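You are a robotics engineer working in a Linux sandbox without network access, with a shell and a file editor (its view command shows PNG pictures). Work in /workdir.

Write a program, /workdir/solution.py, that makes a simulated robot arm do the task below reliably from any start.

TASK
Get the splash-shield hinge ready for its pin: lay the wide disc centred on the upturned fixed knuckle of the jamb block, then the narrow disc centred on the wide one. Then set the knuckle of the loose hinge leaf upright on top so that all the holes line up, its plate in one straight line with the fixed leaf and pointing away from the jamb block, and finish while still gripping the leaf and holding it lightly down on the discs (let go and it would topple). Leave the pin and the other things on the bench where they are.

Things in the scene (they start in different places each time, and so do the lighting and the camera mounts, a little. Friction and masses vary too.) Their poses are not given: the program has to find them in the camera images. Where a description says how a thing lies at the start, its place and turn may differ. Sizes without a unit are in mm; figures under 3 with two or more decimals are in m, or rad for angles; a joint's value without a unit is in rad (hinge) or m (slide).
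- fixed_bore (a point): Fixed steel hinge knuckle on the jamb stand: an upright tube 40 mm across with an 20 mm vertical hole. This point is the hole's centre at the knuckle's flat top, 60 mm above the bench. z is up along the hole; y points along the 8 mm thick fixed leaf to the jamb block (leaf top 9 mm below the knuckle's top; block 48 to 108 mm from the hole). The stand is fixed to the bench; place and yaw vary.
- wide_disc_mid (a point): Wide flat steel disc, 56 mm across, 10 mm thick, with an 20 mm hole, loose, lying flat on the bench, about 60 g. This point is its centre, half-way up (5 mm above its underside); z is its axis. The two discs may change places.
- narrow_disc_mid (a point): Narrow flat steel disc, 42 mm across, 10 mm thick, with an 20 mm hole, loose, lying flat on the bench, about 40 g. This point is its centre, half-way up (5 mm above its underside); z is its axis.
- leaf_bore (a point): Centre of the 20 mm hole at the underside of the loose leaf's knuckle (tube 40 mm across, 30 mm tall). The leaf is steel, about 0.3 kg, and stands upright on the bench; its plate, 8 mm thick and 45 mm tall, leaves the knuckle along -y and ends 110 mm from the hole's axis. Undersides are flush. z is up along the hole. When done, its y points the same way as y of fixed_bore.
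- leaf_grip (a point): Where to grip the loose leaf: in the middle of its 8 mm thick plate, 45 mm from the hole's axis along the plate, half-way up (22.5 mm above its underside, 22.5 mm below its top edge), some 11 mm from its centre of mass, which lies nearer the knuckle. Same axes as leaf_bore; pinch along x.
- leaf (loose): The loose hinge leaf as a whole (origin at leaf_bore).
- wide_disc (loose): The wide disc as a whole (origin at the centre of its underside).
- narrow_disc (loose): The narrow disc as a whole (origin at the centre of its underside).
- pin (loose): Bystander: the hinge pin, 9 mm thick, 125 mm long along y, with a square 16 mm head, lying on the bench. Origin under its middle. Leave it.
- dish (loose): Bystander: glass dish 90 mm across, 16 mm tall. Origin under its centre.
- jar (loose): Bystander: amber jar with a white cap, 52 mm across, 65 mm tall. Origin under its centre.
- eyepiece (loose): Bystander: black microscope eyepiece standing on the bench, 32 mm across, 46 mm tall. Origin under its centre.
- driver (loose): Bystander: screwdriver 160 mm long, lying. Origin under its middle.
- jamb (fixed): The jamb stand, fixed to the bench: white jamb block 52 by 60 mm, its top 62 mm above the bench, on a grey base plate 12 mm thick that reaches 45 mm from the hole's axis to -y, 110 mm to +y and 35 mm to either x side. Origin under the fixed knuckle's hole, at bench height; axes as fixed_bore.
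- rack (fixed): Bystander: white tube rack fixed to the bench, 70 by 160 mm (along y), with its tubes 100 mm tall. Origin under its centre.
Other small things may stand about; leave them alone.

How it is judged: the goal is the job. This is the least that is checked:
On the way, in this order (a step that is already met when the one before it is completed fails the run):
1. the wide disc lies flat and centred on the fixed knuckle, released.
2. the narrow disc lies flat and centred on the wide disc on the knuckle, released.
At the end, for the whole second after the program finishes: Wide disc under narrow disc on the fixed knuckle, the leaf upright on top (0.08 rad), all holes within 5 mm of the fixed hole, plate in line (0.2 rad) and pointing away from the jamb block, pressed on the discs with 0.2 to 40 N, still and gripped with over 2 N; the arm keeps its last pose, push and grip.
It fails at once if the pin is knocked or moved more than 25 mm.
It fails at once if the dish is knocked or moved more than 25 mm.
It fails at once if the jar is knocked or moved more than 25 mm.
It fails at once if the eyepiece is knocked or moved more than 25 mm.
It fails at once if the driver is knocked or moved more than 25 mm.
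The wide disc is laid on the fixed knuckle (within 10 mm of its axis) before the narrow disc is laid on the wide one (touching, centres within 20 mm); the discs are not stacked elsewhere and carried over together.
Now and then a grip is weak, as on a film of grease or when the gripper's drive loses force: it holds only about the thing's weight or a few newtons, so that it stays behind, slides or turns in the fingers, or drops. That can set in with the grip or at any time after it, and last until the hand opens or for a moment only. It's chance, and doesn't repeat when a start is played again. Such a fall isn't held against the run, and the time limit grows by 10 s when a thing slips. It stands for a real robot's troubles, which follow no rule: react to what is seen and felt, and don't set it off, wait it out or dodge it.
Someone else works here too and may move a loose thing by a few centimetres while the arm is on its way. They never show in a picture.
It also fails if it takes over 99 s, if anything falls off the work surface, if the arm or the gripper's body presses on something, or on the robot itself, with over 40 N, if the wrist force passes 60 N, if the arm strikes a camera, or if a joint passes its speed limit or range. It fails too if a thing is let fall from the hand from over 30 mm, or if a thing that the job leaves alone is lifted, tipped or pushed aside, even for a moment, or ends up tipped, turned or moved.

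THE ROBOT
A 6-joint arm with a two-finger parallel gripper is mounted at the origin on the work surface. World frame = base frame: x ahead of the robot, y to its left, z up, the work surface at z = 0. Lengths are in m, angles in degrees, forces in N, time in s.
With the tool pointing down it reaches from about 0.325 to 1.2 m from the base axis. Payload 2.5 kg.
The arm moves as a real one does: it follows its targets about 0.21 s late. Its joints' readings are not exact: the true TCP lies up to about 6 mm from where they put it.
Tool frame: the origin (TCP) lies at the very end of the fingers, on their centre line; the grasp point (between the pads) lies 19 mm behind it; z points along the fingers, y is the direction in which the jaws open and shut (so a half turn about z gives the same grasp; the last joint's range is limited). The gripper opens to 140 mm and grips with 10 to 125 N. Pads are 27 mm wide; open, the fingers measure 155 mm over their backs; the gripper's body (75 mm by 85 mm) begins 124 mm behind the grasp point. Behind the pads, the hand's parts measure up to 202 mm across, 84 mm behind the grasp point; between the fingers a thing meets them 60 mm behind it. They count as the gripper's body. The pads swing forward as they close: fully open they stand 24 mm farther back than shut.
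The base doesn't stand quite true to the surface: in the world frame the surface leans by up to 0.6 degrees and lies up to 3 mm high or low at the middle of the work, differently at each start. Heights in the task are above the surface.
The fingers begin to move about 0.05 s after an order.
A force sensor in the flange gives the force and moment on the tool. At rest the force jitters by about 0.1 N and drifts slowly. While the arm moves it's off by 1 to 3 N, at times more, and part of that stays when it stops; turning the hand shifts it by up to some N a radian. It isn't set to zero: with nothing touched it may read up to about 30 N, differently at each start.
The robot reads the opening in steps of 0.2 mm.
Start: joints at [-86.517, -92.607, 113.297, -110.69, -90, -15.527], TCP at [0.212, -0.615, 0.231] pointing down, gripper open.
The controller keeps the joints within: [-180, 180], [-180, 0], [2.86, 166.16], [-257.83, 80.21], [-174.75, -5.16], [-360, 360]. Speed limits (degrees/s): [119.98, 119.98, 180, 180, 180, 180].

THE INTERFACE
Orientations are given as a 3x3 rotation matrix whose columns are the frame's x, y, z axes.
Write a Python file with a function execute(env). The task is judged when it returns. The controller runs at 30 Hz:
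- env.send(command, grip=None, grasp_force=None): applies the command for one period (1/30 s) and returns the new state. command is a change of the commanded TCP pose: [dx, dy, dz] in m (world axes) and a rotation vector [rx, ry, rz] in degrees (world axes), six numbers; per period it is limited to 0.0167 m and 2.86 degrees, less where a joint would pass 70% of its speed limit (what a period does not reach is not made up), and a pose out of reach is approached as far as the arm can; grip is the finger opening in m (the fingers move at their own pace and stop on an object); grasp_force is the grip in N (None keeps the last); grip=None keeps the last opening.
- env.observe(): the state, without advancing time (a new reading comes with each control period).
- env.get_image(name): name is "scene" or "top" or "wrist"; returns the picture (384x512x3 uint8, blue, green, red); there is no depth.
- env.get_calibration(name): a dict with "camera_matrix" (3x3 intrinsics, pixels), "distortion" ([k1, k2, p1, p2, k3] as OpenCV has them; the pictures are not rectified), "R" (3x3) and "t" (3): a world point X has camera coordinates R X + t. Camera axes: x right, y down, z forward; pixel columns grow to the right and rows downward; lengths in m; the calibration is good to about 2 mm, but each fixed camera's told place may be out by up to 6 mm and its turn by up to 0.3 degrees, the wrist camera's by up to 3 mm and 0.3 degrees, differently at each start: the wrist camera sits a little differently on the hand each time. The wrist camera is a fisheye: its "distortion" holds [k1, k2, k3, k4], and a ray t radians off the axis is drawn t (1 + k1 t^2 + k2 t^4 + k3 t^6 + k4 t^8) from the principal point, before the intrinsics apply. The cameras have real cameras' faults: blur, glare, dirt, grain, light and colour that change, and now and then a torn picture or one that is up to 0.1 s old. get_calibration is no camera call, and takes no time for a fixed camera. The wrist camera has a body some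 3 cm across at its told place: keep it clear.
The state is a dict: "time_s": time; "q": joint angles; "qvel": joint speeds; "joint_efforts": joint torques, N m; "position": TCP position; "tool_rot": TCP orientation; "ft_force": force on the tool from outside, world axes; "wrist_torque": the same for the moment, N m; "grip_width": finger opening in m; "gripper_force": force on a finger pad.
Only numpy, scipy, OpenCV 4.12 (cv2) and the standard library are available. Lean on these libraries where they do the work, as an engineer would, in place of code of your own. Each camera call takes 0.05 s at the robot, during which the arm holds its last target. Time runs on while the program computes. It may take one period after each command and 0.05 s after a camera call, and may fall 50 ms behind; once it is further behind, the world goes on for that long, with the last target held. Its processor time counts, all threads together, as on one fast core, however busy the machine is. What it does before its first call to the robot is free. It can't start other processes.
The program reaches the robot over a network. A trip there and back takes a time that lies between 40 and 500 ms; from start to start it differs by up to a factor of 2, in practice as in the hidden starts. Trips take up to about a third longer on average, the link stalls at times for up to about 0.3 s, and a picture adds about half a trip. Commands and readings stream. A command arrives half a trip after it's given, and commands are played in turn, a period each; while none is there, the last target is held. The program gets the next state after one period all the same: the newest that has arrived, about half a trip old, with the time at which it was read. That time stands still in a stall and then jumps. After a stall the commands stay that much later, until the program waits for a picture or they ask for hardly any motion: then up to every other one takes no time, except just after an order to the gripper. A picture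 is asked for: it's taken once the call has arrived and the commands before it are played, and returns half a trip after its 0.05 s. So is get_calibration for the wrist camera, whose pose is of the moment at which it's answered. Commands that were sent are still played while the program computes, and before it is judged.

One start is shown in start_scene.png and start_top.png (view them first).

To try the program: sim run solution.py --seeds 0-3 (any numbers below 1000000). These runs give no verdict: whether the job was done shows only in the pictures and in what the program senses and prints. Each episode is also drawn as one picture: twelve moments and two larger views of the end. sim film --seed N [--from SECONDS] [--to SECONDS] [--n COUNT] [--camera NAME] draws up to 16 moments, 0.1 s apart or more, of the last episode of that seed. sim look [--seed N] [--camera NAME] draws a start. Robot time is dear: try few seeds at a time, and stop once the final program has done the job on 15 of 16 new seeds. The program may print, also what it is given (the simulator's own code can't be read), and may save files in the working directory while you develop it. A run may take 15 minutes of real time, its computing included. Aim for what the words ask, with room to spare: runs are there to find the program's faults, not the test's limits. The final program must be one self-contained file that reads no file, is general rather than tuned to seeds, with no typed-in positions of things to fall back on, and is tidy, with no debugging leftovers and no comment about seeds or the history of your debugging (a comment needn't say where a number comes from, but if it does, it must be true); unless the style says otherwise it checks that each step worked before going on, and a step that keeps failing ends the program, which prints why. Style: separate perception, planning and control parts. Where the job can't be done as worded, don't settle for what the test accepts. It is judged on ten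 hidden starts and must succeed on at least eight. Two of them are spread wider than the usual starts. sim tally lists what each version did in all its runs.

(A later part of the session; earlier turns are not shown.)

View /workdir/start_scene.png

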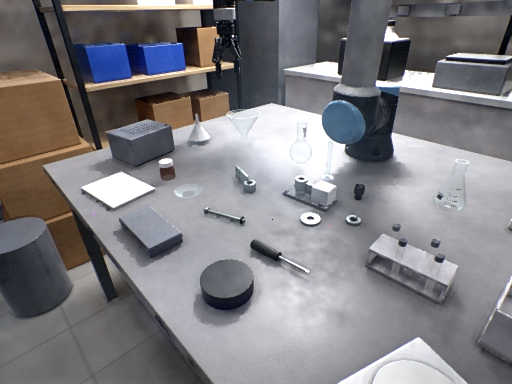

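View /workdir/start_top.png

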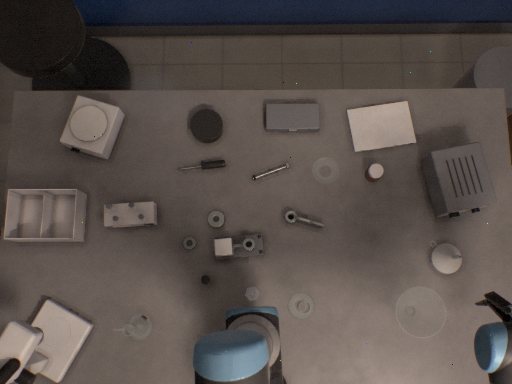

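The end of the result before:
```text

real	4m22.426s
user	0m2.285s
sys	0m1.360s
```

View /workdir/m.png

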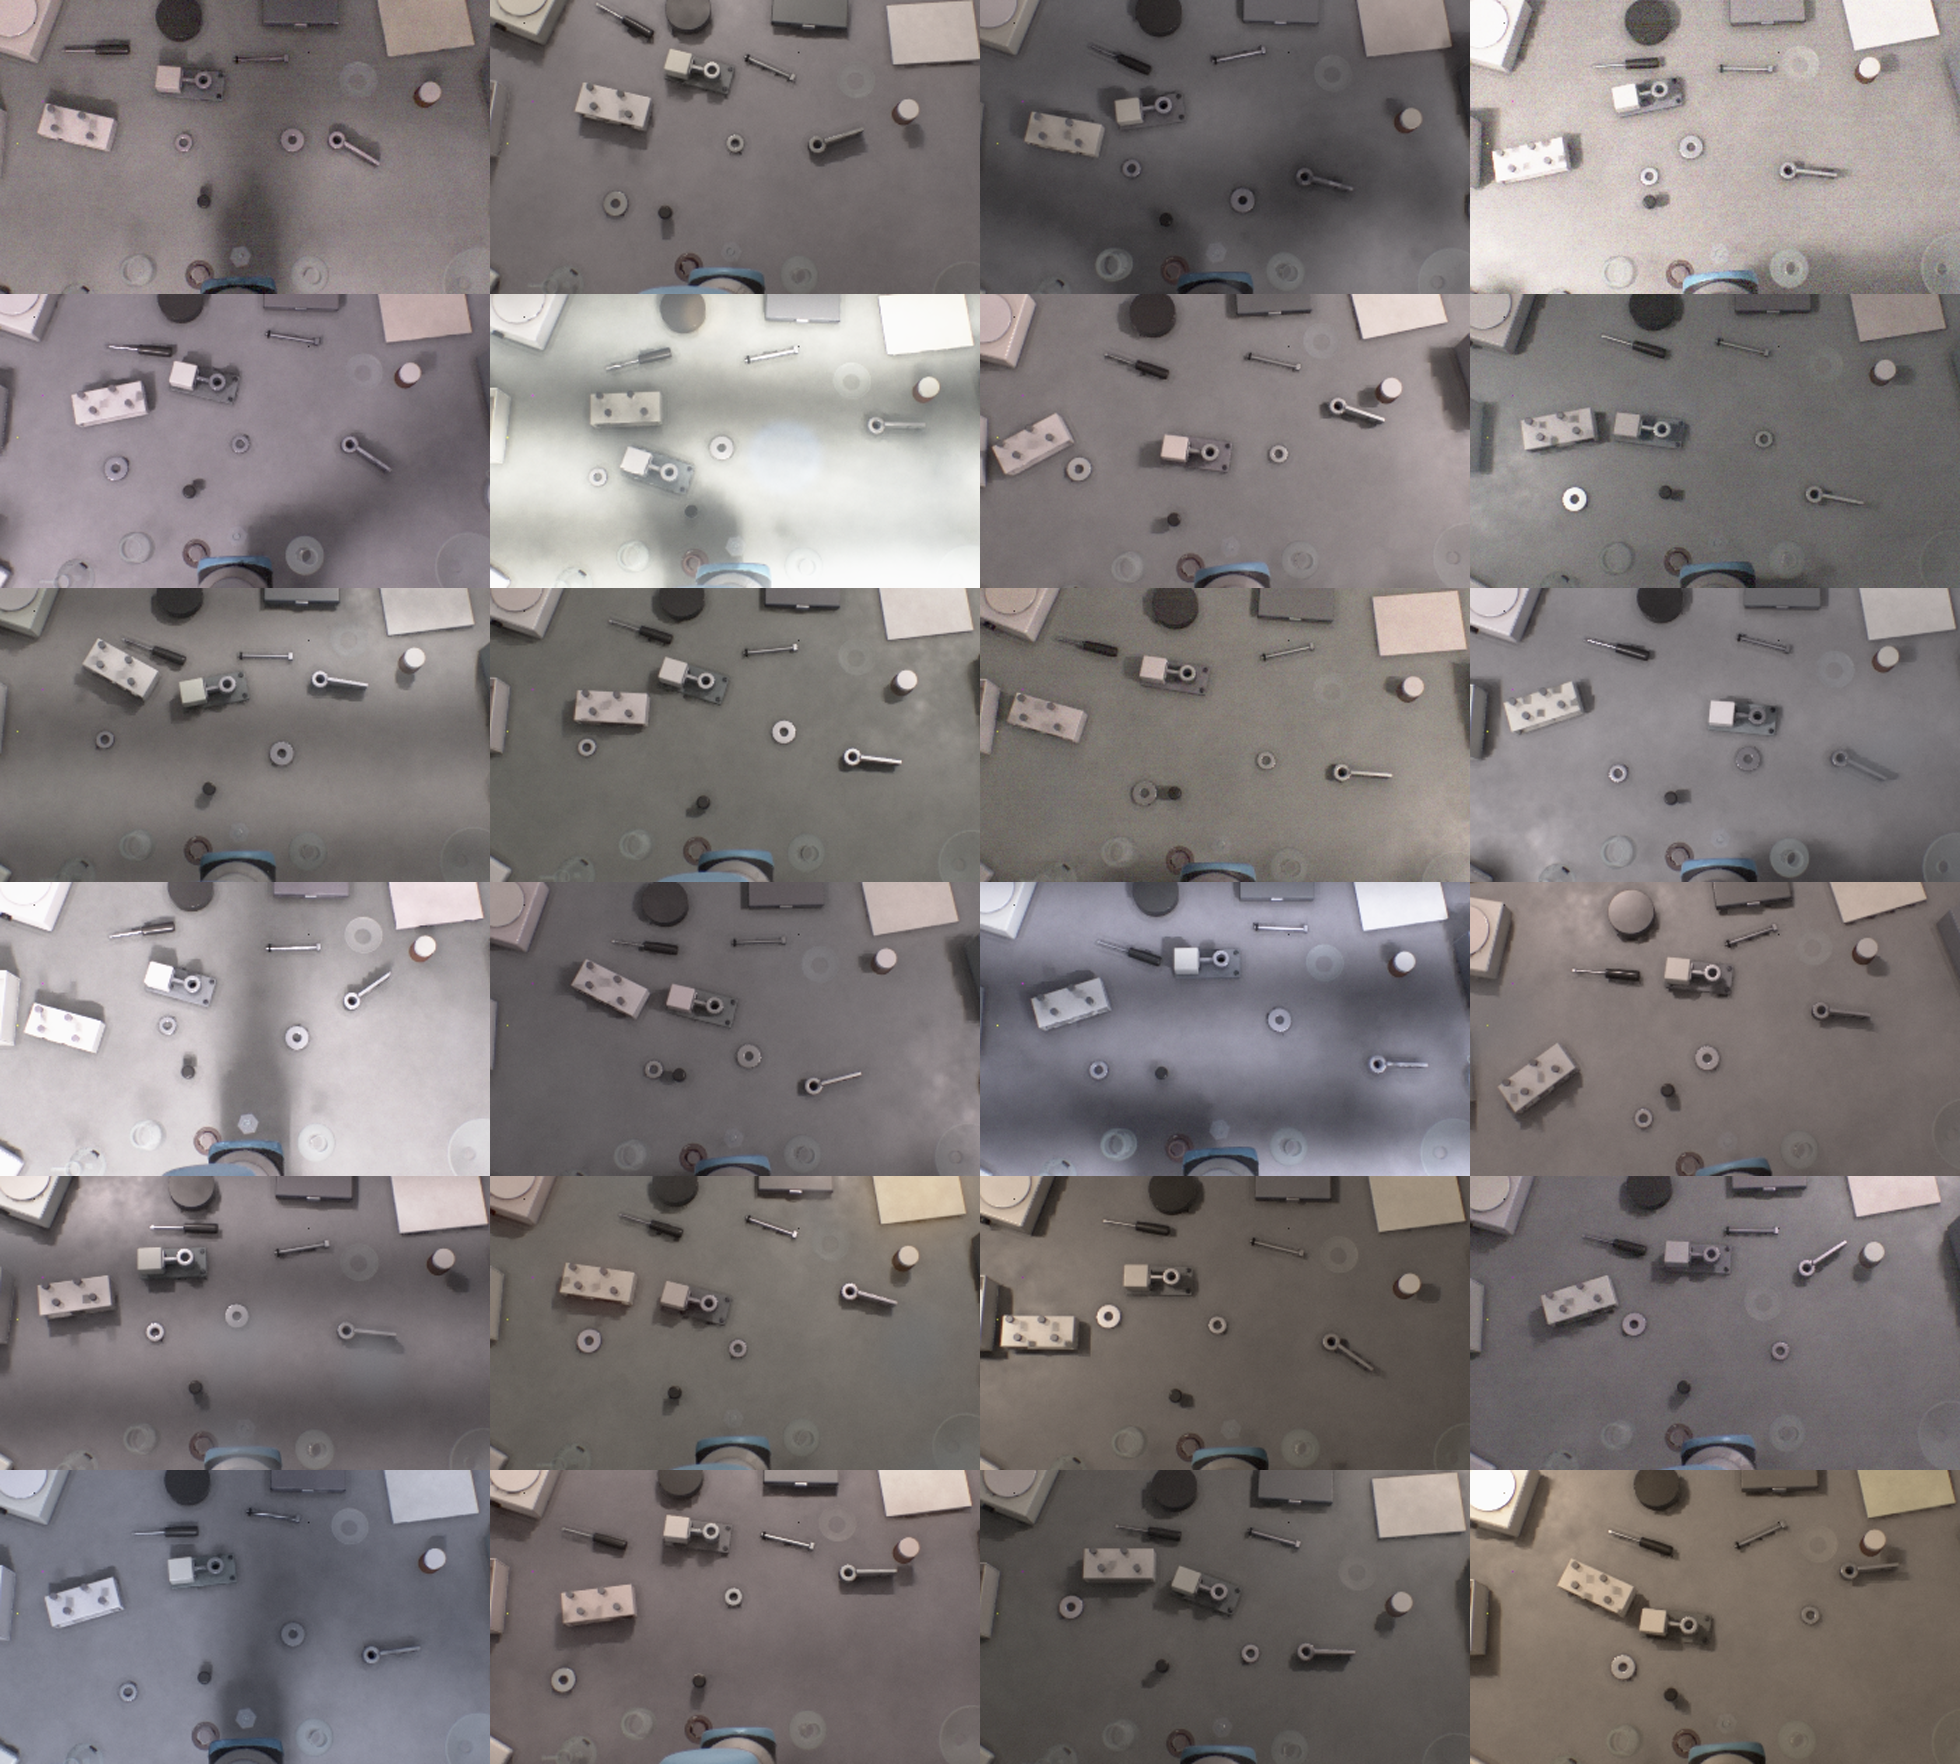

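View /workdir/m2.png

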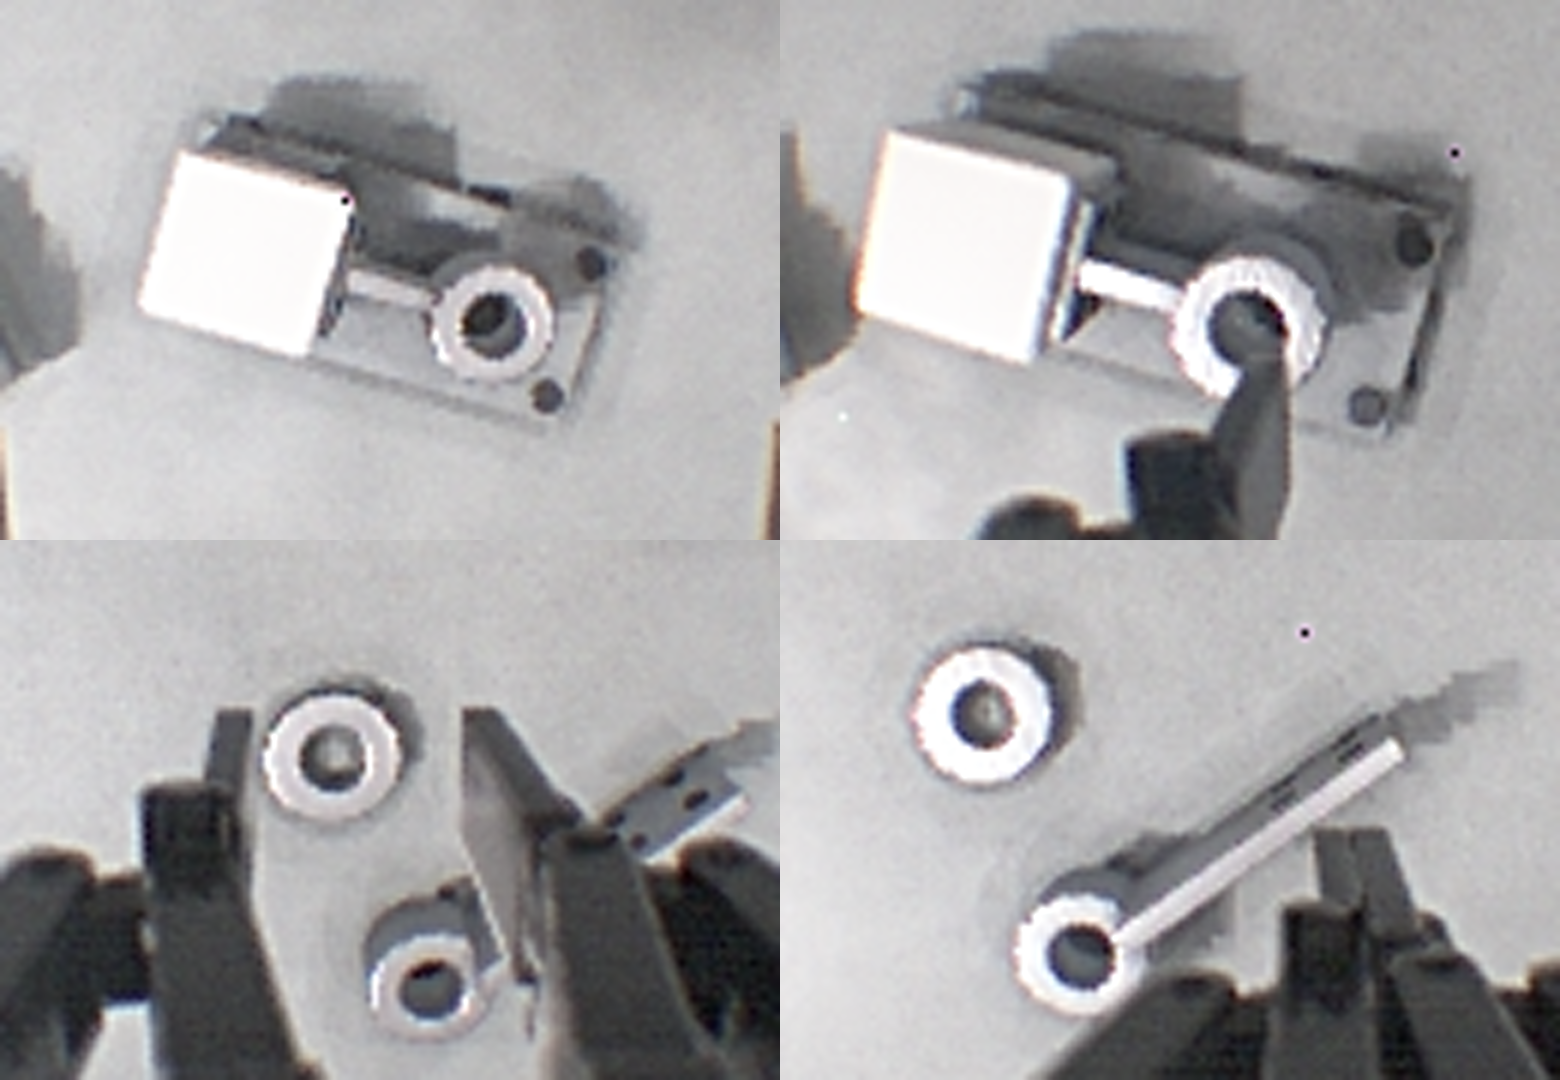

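```bash
cd /workdir; cat > dev/p1.py <<'E'
"""Stack two discs and a loose hinge leaf on the fixed knuckle of a jamb stand.

Perception: wire models of the parts are matched to the edges in the pictures.
Planning:   grasp directions and carrying heights that keep clear of the neighbours.
Control:    smooth moves, moves that stop on touch, and the gripper.
Job:        the steps in order, each one checked and repeated if need be.

Lengths are in m and angles in rad. A pose is (x, y, z, yaw).
"""
from collections import deque, namedtuple

import cv2
import numpy as np
from scipy.optimize import linear_sum_assignment
from scipy.spatial.transform import Rotation

MM = 1e-3

BORE_RADIUS = 10 * MM
KNUCKLE_RADIUS = 20 * MM
DISC_RADIUS = {"wide": 28 * MM, "narrow": 21 * MM}
DISC_HEIGHT = 10 * MM
FIXED_KNUCKLE_HEIGHT = 60 * MM
LEAF_KNUCKLE_HEIGHT = 30 * MM
PLATE_THICKNESS = 8 * MM
PLATE_HEIGHT = 45 * MM
PLATE_END = 110 * MM
LEAF_GRIP = 45 * MM


def wrap(angle):
    return (angle + np.pi) % (2 * np.pi) - np.pi


def turn(xy, yaw):
    """Points (..., 2) turned by yaw about the origin."""
    c, s = np.cos(yaw), np.sin(yaw)
    xy = np.asarray(xy, float)
    return np.stack([c * xy[..., 0] - s * xy[..., 1], s * xy[..., 0] + c * xy[..., 1]], -1)


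# ======================================================================================
# Perception
# ======================================================================================

class Camera:
    """A calibrated pinhole or fisheye camera at a known pose."""

    def __init__(self, calibration, fisheye=False):
        self.K = np.array(calibration["camera_matrix"], float)
        self.distortion = np.array(calibration["distortion"], float)
        self.R = np.array(calibration["R"], float)
        self.t = np.array(calibration["t"], float)
        self.centre = -self.R.T @ self.t
        self.fisheye = fisheye

    def project(self, points):
        """Pixels (..., 2) of world points (..., 3)."""
        local = points.reshape(-1, 3) @ self.R.T + self.t
        xy = local[:, :2] / np.maximum(local[:, 2:], 1e-3)
        if self.fisheye:
            pixels = cv2.fisheye.distortPoints(xy[None], self.K, self.distortion)[0]
        else:
            k1, k2, p1, p2, k3 = self.distortion
            x, y = xy.T
            r2 = x * x + y * y
            gain = 1 + r2 * (k1 + r2 * (k2 + r2 * k3))
            bent = np.stack([x * gain + 2 * p1 * x * y + p2 * (r2 + 2 * x * x),
                             y * gain + 2 * p2 * x * y + p1 * (r2 + 2 * y * y)], -1)
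            pixels = bent * np.diag(self.K)[:2] + self.K[:2, 2]
        return pixels.reshape(points.shape[:-1] + (2,))

    def slide(self, point, z):
        """The point at height z on the line of sight through the given point."""
        ray = point - self.centre
        return self.centre + ray * (z - self.centre[2]) / ray[2]


# Points on a part's edges. `inward` points onto the upper face, which is mostly the
# brighter side; `polarity` (0 to 1) says how surely. The weights add up to 1.
Edges = namedtuple("Edges", "points inward polarity weight")


def circle_edge(radius, z, hole, polarity, weight, count, gap=0.0):
    """A level circle, leaving out the angle `gap` to either side of -y."""
    angle = -np.pi / 2 + gap + (np.arange(count) + 0.5) / count * 2 * (np.pi - gap)
    outward = np.stack([np.cos(angle), np.sin(angle)], -1)
    return Edges(np.column_stack([radius * outward, np.full(count, z)]),
                 outward if hole else -outward,
                 np.full(count, polarity), np.full(count, weight / count))


def line_edge(start, end, z, polarity, weight, count):
    """A level line that has the upper face on its left."""
    start, end = np.array(start), np.array(end)
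    along = (np.arange(count)[:, None] + 0.5) / count
    inward = turn((end - start) / np.linalg.norm(end - start), np.pi / 2)
    return Edges(np.column_stack([start + along * (end - start), np.full(count, z)]),
                 np.tile(inward, (count, 1)),
                 np.full(count, polarity), np.full(count, weight / count))


def join(*parts):
    points, inward, polarity, weight = (np.concatenate(field) for field in zip(*parts))
    return Edges(points, inward, polarity, weight / weight.sum())


def ring_edges(radius, z, gap=0.0):
    return [circle_edge(BORE_RADIUS, z, True, 1.0, 1.0, 24),
            circle_edge(radius, z, False, 0.5, 1.3, 40, gap)]


def strip_edges(half_width, y0, y1, z, polarity, weight, count):
    return [line_edge((half_width, y0), (half_width, y1), z, polarity, weight / 2, count),
            line_edge((-half_width, y1), (-half_width, y0), z, polarity, weight / 2, count)]


def rectangle_edges(half_width, y0, y1, z, polarity, weight, count):
    return strip_edges(half_width, y0, y1, z, polarity, weight / 2, count) + [
        line_edge((-half_width, y0), (half_width, y0), z, polarity, weight / 4, count),
        line_edge((half_width, y1), (-half_width, y1), z, polarity, weight / 4, count)]


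BLOCK_EDGES = rectangle_edges(26 * MM, 48 * MM, 108 * MM, 62 * MM, 1.0, 2.5, 10)

# A part's wire model, the height of the top of its hole, and whether its yaw matters.
Model = namedtuple("Model", "edges top has_yaw")
MODELS = {
    "wide": Model(join(*ring_edges(DISC_RADIUS["wide"], DISC_HEIGHT)), DISC_HEIGHT, False),
    "narrow": Model(join(*ring_edges(DISC_RADIUS["narrow"], DISC_HEIGHT)), DISC_HEIGHT, False),
    "leaf": Model(join(*ring_edges(KNUCKLE_RADIUS, LEAF_KNUCKLE_HEIGHT, gap=0.4),
                       *strip_edges(PLATE_THICKNESS / 2, -PLATE_END, -24 * MM, PLATE_HEIGHT,
                                    0.5, 2.0, 20)), LEAF_KNUCKLE_HEIGHT, True),
    "jamb": Model(join(*ring_edges(KNUCKLE_RADIUS, FIXED_KNUCKLE_HEIGHT), *BLOCK_EDGES),
                  FIXED_KNUCKLE_HEIGHT, True),
}

Match = namedtuple("Match", "pose score")


def sample(image, pixels):
    """Values of an image at sub-pixel places (rows, columns, 2)."""
    return cv2.remap(image, pixels.astype(np.float32), None, cv2.INTER_LINEAR)


def gradient_of(image):
    return np.dstack([cv2.Scharr(image, cv2.CV_32F, 1, 0), cv2.Scharr(image, cv2.CV_32F, 0, 1)]) / 32


def soften(gradient, floor):
    """Gradients scaled to about unit length where they stand out from `floor`."""
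    return gradient / np.sqrt((gradient ** 2).sum(-1, keepdims=True) + floor ** 2)


class View:
    """One or more pictures from one camera pose, ready for matching."""

    def __init__(self, pictures, camera):
        self.camera = camera
        grey = np.median([cv2.cvtColor(p, cv2.COLOR_BGR2GRAY) for p in pictures], axis=0)
        self.grey = cv2.GaussianBlur(grey.astype(np.float32), (0, 0), 0.6)
        self.gradient = gradient_of(self.grey)
        self.grain = float(np.median(np.linalg.norm(self.gradient[90:250:2, 130:380:2], axis=-1)))
        self.floor = 2.0 * self.grain + 1.5
        self.direction = soften(self.gradient, self.floor)

    def plan(self, low, high, z, step):
        """The level plane z between two corners, as an image indexed [x, y], with its grid."""
        x, y = (np.arange(a, b, step) for a, b in zip(low, high))
        grid = np.stack(np.broadcast_arrays(x[:, None], y[None, :], z), -1)
        return cv2.remap(self.grey, self.camera.project(grid).astype(np.float32), None,
                         cv2.INTER_LINEAR, borderMode=cv2.BORDER_REPLICATE), grid

    def draw(self, edges, poses):
        """Pixels and inward normals (poses, points, 2) of a wire model at several poses."""
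        poses = np.atleast_2d(poses)
        yaw = poses[:, 3:]
        points = np.empty((len(poses), len(edges.points), 3))
        points[..., :2] = turn(edges.points[:, :2], yaw) + poses[:, None, :2]
        points[..., 2] = edges.points[:, 2] + poses[:, 2:3]
        pixels = self.camera.project(points)
        points[..., :2] += turn(edges.inward, yaw + np.pi / 2) * 0.5 * MM
        along = self.camera.project(points) - pixels
        along /= np.linalg.norm(along, axis=-1, keepdims=True) + 1e-9
        return pixels, np.stack([-along[..., 1], along[..., 0]], -1)

    def agreement(self, edges, pixels, normals):
        """How well the picture's edges follow the drawn ones: 1 at best, about 0 by chance."""
        seen = sample(self.direction, pixels)
        across = seen[..., 0] * normals[..., 0] + seen[..., 1] * normals[..., 1]
        along = seen[..., 0] * normals[..., 1] - seen[..., 1] * normals[..., 0]
        either_way = np.abs(across) - np.abs(along)
        return (edges.polarity * across + (1 - edges.polarity) * either_way) @ edges.weight

    def best_of(self, edges, poses):
        scores = self.agreement(edges, *self.draw(edges, poses))
        best = int(np.argmax(scores))
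        return Match(np.array(poses[best]), float(scores[best]))

    def shift_search(self, edges, pose, reach, step):
        """The best level shift of a pose, up to `reach` in x and y."""
        ticks = np.arange(-reach, reach + step / 2, step)
        shifts = np.stack(np.meshgrid(ticks, ticks), -1).reshape(-1, 2)
        pixels, normals = self.draw(edges, pose + np.vstack([np.zeros(4), MM * np.eye(4)[:2]]))
        moved = pixels[0] + np.tensordot(shifts, (pixels[1:] - pixels[0]) / MM, 1)
        scores = self.agreement(edges, moved, normals[0])
        best = int(np.argmax(scores))
        return Match(pose + np.r_[shifts[best], 0, 0], float(scores[best]))

    def refine(self, edges, pose, free):
        """Sub-pixel fit of the pose's components `free` to the nearest edges."""
        pose = np.array(pose, float)
        free = list(free)
        nudges = np.vstack([np.zeros(4), 1e-4 * np.eye(4)[free]])
        offsets = np.linspace(-2, 2, 33)
        for spread in (1.5, 1.0, 0.7, 0.7):
            pixels, normals = self.draw(edges, pose + nudges)
            normal = normals[0]
            jacobian = (((pixels[1:] - pixels[0]) * normal).sum(-1) / 1e-4).T
            line = pixels[0][:, None] + offsets[:, None] * normal[:, None]
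            slope = (cv2.remap(self.gradient, line.astype(np.float32), None, cv2.INTER_CUBIC)
                     * normal[:, None]).sum(-1)
            slope = np.maximum(slope, -slope * (1 - edges.polarity[:, None]))
            peak = slope.argmax(1)
            strength, error = slope.max(1), offsets[peak]
            weight = (edges.weight * strength ** 2 / (strength ** 2 + (2 * self.floor) ** 2)
                      * (np.abs(error) < 2) / (1 + (error / spread) ** 2) ** 2)
            root = np.sqrt(weight)
            pose[free] += np.linalg.lstsq(jacobian * root[:, None], error * root, rcond=1e-4)[0]
        return self.best_of(edges, [pose])


def find_holes(view, low, high, z, count):
    """The likeliest dark round holes between two corners of the level plane z."""
    step = 2 * MM
    image, grid = view.plan(low, high, z, step)
    ticks = np.arange(-8, 9) * step
    offset = np.stack(np.meshgrid(ticks, ticks), -1)
    radius = np.linalg.norm(offset, axis=-1, keepdims=True) + 1e-9
    band = np.exp(-0.5 * ((radius - BORE_RADIUS) / (0.7 * step)) ** 2)
    kernel = (offset / radius * band / band.sum()).astype(np.float32)
    direction = soften(gradient_of(image), view.floor)
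    response = sum(cv2.filter2D(direction[..., i], -1, kernel[..., i]) for i in (0, 1))
    peaks = (response == cv2.dilate(response, np.ones((9, 9)))) & (response > 0.2)
    return grid[peaks][np.argsort(-response[peaks])[:count]]


def match_at_hole(view, name, hole, base):
    """The best match of a part that stands at height `base` and has its hole seen at `hole`."""
    model = MODELS[name]
    pose = np.r_[view.camera.slide(hole, base + model.top)[:2], base, 0.0]
    if model.has_yaw:
        yaws = np.radians(np.arange(0, 360, 2.5))
        pose = view.best_of(model.edges, pose + np.outer(yaws, [0, 0, 0, 1])).pose
    match = view.shift_search(model.edges, pose, 3 * MM, MM)
    if model.has_yaw:
        yaws = np.radians(np.arange(-3, 3.1, 0.75))
        match = view.best_of(model.edges, match.pose + np.outer(yaws, [0, 0, 0, 1]))
    return match


def find_parts(view, names, low, high, base, count):
    """Share out the holes seen between two corners among the named parts."""
    holes = find_holes(view, low, high, base + 20 * MM, count)
    if not len(holes):
        return {}
    matches = [[match_at_hole(view, name, hole, base) for hole in holes] for name in names]
    scores = np.array([[match.score for match in row] for row in matches])
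    return {names[i]: matches[i][j] for i, j in zip(*linear_sum_assignment(-scores ** 2 * np.sign(scores)))}
E
cat > dev/t1.py <<'E'
import sys,pickle,time; sys.path.insert(0,'dev')
from p1 import *
D=pickle.load(open('dev/d/probe_7104.pk','rb'))
cam=Camera(D[0][2]); out=[]
col={'wide':(0,0,255),'narrow':(0,255,0),'leaf':(255,0,0),'jamb':(0,255,255)}
for s in range(48):
    im=cv2.imread(f'dev/top/{s}.png'); t=time.process_time()
    v=View([im],cam); r=find_parts(v,list(MODELS),(0.3,-0.6),(0.95,0.6),0,14); t=time.process_time()-t
    print(s,'%.2f %.1f'%(t,v.grain),{k:(np.round(m.pose[:2],2).tolist(),round(np.degrees(wrap(m.pose[3]))),round(m.score,2)) for k,m in r.items()})
    o=cv2.resize(im,None,fx=1,fy=1)
    for k,m in r.items():
        for p in v.draw(MODELS[k].edges,m.pose)[0][0][::3]: o[int(p[1]+.5),int(p[0]+.5)]=col[k]
    out.append(o[130:320,90:400])
cv2.imwrite('m.png',np.vstack([np.hstack(out[i:i+6]) for i in range(0,48,6)]))
E
python3 dev/t1.py
```

View /workdir/m.png

```text
0 1.56 0.8 {'wide': ([0.37, 0.4], 0, 0.97), 'narrow': ([0.53, -0.05], 0, 0.81), 'leaf': ([0.46, -0.08], 36, 0.87), 'jamb': ([0.56, 0.16], -17, 0.86)}
1 1.04 1.0 {'wide': ([0.47, 0.29], 0, 0.88), 'narrow': ([0.48, 0.05], 0, 0.89), 'leaf': ([0.61, -0.29], -11, 0.92), 'jamb': ([0.69, 0.17], 16, 0.91)}
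2 0.93 1.5 {'wide': ([0.49, 0.24], 0, 0.93), 'narrow': ([0.5, -0.02], 0, 0.8), 'leaf': ([0.63, -0.25], 57, 0.83), 'jamb': ([0.6, 0.13], -11, 0.87)}
3 0.66 1.0 {'wide': ([0.6, 0.12], 0, 0.88), 'narrow': ([0.49, -0.11], 0, 0.71), 'leaf': ([0.59, -0.29], -38, 0.66), 'jamb': ([0.69, -0.04], 0, 0.9)}
4 1.15 1.1 {'wide': ([0.48, 0.2], 0, 0.64), 'narrow': ([0.56, 0.04], 0, 0.72), 'leaf': ([0.58, -0.3], 38, 0.82), 'jamb': ([0.66, 0.14], -19, 0.88)}
5 0.68 1.0 {'wide': ([0.44, -0.12], 0, 0.7), 'narrow': ([0.39, 0.37], 0, 0.96), 'leaf': ([0.57, -0.11], -12, 0.74), 'jamb': ([0.64, 0.06], -4, 0.9)}
6 0.78 1.7 {'wide': ([0.56, -0.1], 0, 0.88), 'narrow': ([0.56, 0.15], 0, 0.74), 'leaf': ([0.55, -0.2], -33, 0.92), 'jamb': ([0.7, 0.1], -5, 0.88)}
7 0.74 1.1 {'wide': ([0.42, 0.28], 0, 0.85), 'narrow': ([0.56, 0.01], 0, 0.88), 'leaf': ([0.55, -0.18], 18, 0.85), 'jamb': ([0.72, 0.06], -15, 0.9)}
8 0.80 1.0 {'wide': ([0.42, -0.03], 0, 0.92), 'narrow': ([0.5, 0.23], 0, 0.88), 'leaf': ([0.47, -0.17], -17, 0.88), 'jamb': ([0.64, 0.15], 7, 0.91)}
9 0.93 2.5 {'wide': ([0.55, 0.07], 0, 0.82), 'narrow': ([0.48, 0.16], 0, 0.86), 'leaf': ([0.49, -0.15], -8, 0.87), 'jamb': ([0.67, 0.13], 11, 0.86)}
10 0.69 1.1 {'wide': ([0.49, 0.31], 0, 0.7), 'narrow': ([0.54, 0.02], 0, 0.61), 'leaf': ([0.53, -0.23], -36, 0.87), 'jamb': ([0.68, 0.07], -14, 0.89)}
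11 0.84 1.9 {'wide': ([0.53, 0.04], 0, 0.79), 'narrow': ([0.47, 0.33], 0, 0.7), 'leaf': ([0.57, -0.31], -2, 0.89), 'jamb': ([0.47, 0.16], -20, 0.9)}
12 0.68 1.0 {'wide': ([0.49, 0.35], 0, 0.94), 'narrow': ([0.52, -0.11], 0, 0.92), 'leaf': ([0.62, -0.25], -21, 0.95), 'jamb': ([0.52, 0.04], -8, 0.93)}
13 0.96 1.4 {'wide': ([0.42, 0.33], 0, 0.97), 'narrow': ([0.55, -0.1], 0, 0.79), 'leaf': ([0.42, -0.21], -12, 0.88), 'jamb': ([0.57, 0.13], -8, 0.87)}
14 0.67 1.5 {'wide': ([0.5, -0.07], 0, 0.91), 'narrow': ([0.54, 0.33], 0, 0.84), 'leaf': ([0.67, -0.17], -10, 0.95), 'jamb': ([0.66, 0.05], 11, 0.91)}
15 0.92 1.0 {'wide': ([0.55, -0.1], 0, 0.96), 'narrow': ([0.53, 0.35], 0, 0.96), 'leaf': ([0.49, -0.25], -8, 0.96), 'jamb': ([0.67, 0.07], -18, 0.93)}
16 0.95 1.4 {'wide': ([0.42, 0.19], 0, 0.67), 'narrow': ([0.49, -0.08], 0, 0.81), 'leaf': ([0.45, -0.25], -5, 0.91), 'jamb': ([0.68, 0.09], -10, 0.91)}
17 0.68 0.9 {'wide': ([0.61, 0.41], 0, 0.62), 'narrow': ([0.46, 0.23], 0, 0.9), 'leaf': ([0.49, -0.27], -28, 0.72), 'jamb': ([0.58, -0.08], -7, 0.82)}
18 0.75 1.4 {'wide': ([0.52, -0.11], 0, 0.91), 'narrow': ([0.56, 0.19], 0, 0.71), 'leaf': ([0.6, -0.24], 33, 0.91), 'jamb': ([0.64, 0.13], -15, 0.9)}
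19 0.85 0.8 {'wide': ([0.48, -0.02], 0, 0.88), 'narrow': ([0.46, 0.2], 0, 0.87), 'leaf': ([0.41, -0.16], 13, 0.93), 'jamb': ([0.59, 0.05], -15, 0.92)}
20 0.99 1.7 {'wide': ([0.56, -0.12], 0, 0.9), 'narrow': ([0.46, 0.3], 0, 0.9), 'leaf': ([0.46, -0.33], -2, 0.9), 'jamb': ([0.7, 0.02], -1, 0.89)}
21 0.69 1.0 {'wide': ([0.48, 0.03], 0, 0.91), 'narrow': ([0.35, 0.18], 0, 0.87), 'leaf': ([0.58, -0.23], -8, 0.76), 'jamb': ([0.67, 0.01], -7, 0.91)}
22 0.92 1.4 {'wide': ([0.56, 0.03], 0, 0.92), 'narrow': ([0.53, 0.22], 0, 0.95), 'leaf': ([0.52, -0.22], -8, 0.92), 'jamb': ([0.7, 0.14], 2, 0.9)}
23 1.12 1.0 {'wide': ([0.51, 0.35], 0, 0.94), 'narrow': ([0.49, 0.01], 0, 0.89), 'leaf': ([0.61, -0.25], -18, 0.94), 'jamb': ([0.59, 0.07], -15, 0.91)}
24 0.93 0.8 {'wide': ([0.57, 0.28], 0, 0.98), 'narrow': ([0.54, 0.03], 0, 0.95), 'leaf': ([0.5, -0.23], -38, 0.91), 'jamb': ([0.65, 0.13], -2, 0.9)}
25 0.69 1.3 {'wide': ([0.55, 0.2], 0, 0.9), 'narrow': ([0.48, -0.14], 0, 0.85), 'leaf': ([0.67, -0.2], 33, 0.93), 'jamb': ([0.7, 0.01], -2, 0.87)}
26 0.66 1.0 {'wide': ([0.5, -0.1], 0, 0.86), 'narrow': ([0.38, 0.28], 0, 0.79), 'leaf': ([0.45, -0.27], 7, 0.87), 'jamb': ([0.66, 0.08], 5, 0.9)}
27 0.83 1.0 {'wide': ([0.41, 0.4], 0, 0.95), 'narrow': ([0.6, 0.01], 0, 0.96), 'leaf': ([0.64, -0.25], -1, 0.94), 'jamb': ([0.74, 0.06], -8, 0.93)}
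28 0.68 0.9 {'wide': ([0.58, 0.37], 0, 0.94), 'narrow': ([0.46, -0.05], 0, 0.92), 'leaf': ([0.46, -0.17], -2, 0.92), 'jamb': ([0.6, 0.02], -21, 0.91)}
29 0.80 1.0 {'wide': ([0.44, 0.22], 0, 0.94), 'narrow': ([0.55, -0.21], 0, 0.81), 'leaf': ([0.64, -0.3], 5, 0.85), 'jamb': ([0.52, 0.07], -7, 0.93)}
30 0.96 1.0 {'wide': ([0.54, -0.02], 0, 0.95), 'narrow': ([0.45, 0.3], 0, 0.95), 'leaf': ([0.51, -0.24], 11, 0.95), 'jamb': ([0.48, 0.11], 2, 0.94)}
31 0.67 2.0 {'wide': ([0.59, 0.17], 0, 0.86), 'narrow': ([0.42, -0.02], 0, 0.88), 'leaf': ([0.55, -0.17], -14, 0.88), 'jamb': ([0.62, -0.0], 2, 0.88)}
32 0.73 0.9 {'wide': ([0.57, -0.04], 0, 0.83), 'narrow': ([0.45, 0.28], 0, 0.95), 'leaf': ([0.54, -0.33], -35, 0.78), 'jamb': ([0.56, 0.21], -6, 0.86)}
33 0.75 0.9 {'wide': ([0.49, 0.3], 0, 0.95), 'narrow': ([0.55, -0.01], 0, 0.89), 'leaf': ([0.47, -0.34], 20, 0.87), 'jamb': ([0.67, -0.02], -11, 0.9)}
34 0.72 1.0 {'wide': ([0.54, -0.05], 0, 0.85), 'narrow': ([0.39, 0.31], 0, 0.91), 'leaf': ([0.62, -0.19], 10, 0.92), 'jamb': ([0.52, 0.08], 7, 0.91)}
35 0.67 1.0 {'wide': ([0.43, -0.18], 0, 0.93), 'narrow': ([0.41, 0.42], 0, 0.88), 'leaf': ([0.47, -0.34], -42, 0.9), 'jamb': ([0.51, 0.15], 14, 0.91)}
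36 0.68 1.0 {'wide': ([0.57, 0.28], 0, 0.96), 'narrow': ([0.43, -0.01], 0, 0.88), 'leaf': ([0.57, -0.16], -28, 0.91), 'jamb': ([0.56, 0.11], -5, 0.9)}
37 0.77 1.1 {'wide': ([0.55, 0.23], 0, 0.76), 'narrow': ([0.46, -0.06], 0, 0.63), 'leaf': ([0.56, -0.19], -22, 0.77), 'jamb': ([0.59, 0.01], 7, 0.83)}
38 0.69 0.9 {'wide': ([0.53, -0.2], 0, 0.95), 'narrow': ([0.43, 0.33], 0, 0.94), 'leaf': ([0.47, -0.3], -35, 0.94), 'jamb': ([0.57, -0.06], 2, 0.9)}
39 0.63 0.9 {'wide': ([0.51, -0.05], 0, 0.96), 'narrow': ([0.47, 0.4], 0, 0.94), 'leaf': ([0.57, -0.16], 22, 0.92), 'jamb': ([0.54, 0.14], -4, 0.93)}
40 0.63 1.0 {'wide': ([0.46, 0.02], 0, 0.85), 'narrow': ([0.42, 0.29], 0, 0.94), 'leaf': ([0.37, -0.26], -34, 0.92), 'jamb': ([0.68, 0.13], -17, 0.89)}
41 0.97 1.0 {'wide': ([0.56, -0.04], 0, 0.95), 'narrow': ([0.38, 0.34], 0, 0.91), 'leaf': ([0.45, -0.11], 27, 0.9), 'jamb': ([0.7, 0.12], 11, 0.89)}
42 0.77 0.9 {'wide': ([0.51, 0.25], 0, 0.93), 'narrow': ([0.47, -0.07], 0, 0.75), 'leaf': ([0.65, -0.29], -11, 0.88), 'jamb': ([0.68, 0.16], 11, 0.9)}
43 0.61 1.2 {'wide': ([0.56, 0.22], 0, 0.74), 'narrow': ([0.44, -0.05], 0, 0.78), 'leaf': ([0.45, -0.23], -13, 0.92), 'jamb': ([0.54, -0.08], 10, 0.81)}
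44 0.69 1.0 {'wide': ([0.4, 0.39], 0, 0.97), 'narrow': ([0.48, -0.02], 0, 0.92), 'leaf': ([0.62, -0.23], 32, 0.88), 'jamb': ([0.58, 0.11], 18, 0.91)}
45 0.64 1.5 {'wide': ([0.49, -0.09], 0, 0.87), 'narrow': ([0.48, 0.26], 0, 0.8), 'leaf': ([0.56, -0.28], 27, 0.84), 'jamb': ([0.71, -0.03], 8, 0.86)}
46 0.83 1.1 {'wide': ([0.68, 0.35], 0, 0.46), 'narrow': ([0.48, -0.17], 0, 0.67), 'leaf': ([0.54, -0.21], -45, 0.85), 'jamb': ([0.66, 0.03], 4, 0.86)}
47 0.72 0.9 {'wide': ([0.37, 0.32], 0, 0.93), 'narrow': ([0.58, -0.08], 0, 0.91), 'leaf': ([0.47, -0.1], -6, 0.92), 'jamb': ([0.7, 0.12], -12, 0.89)}
```

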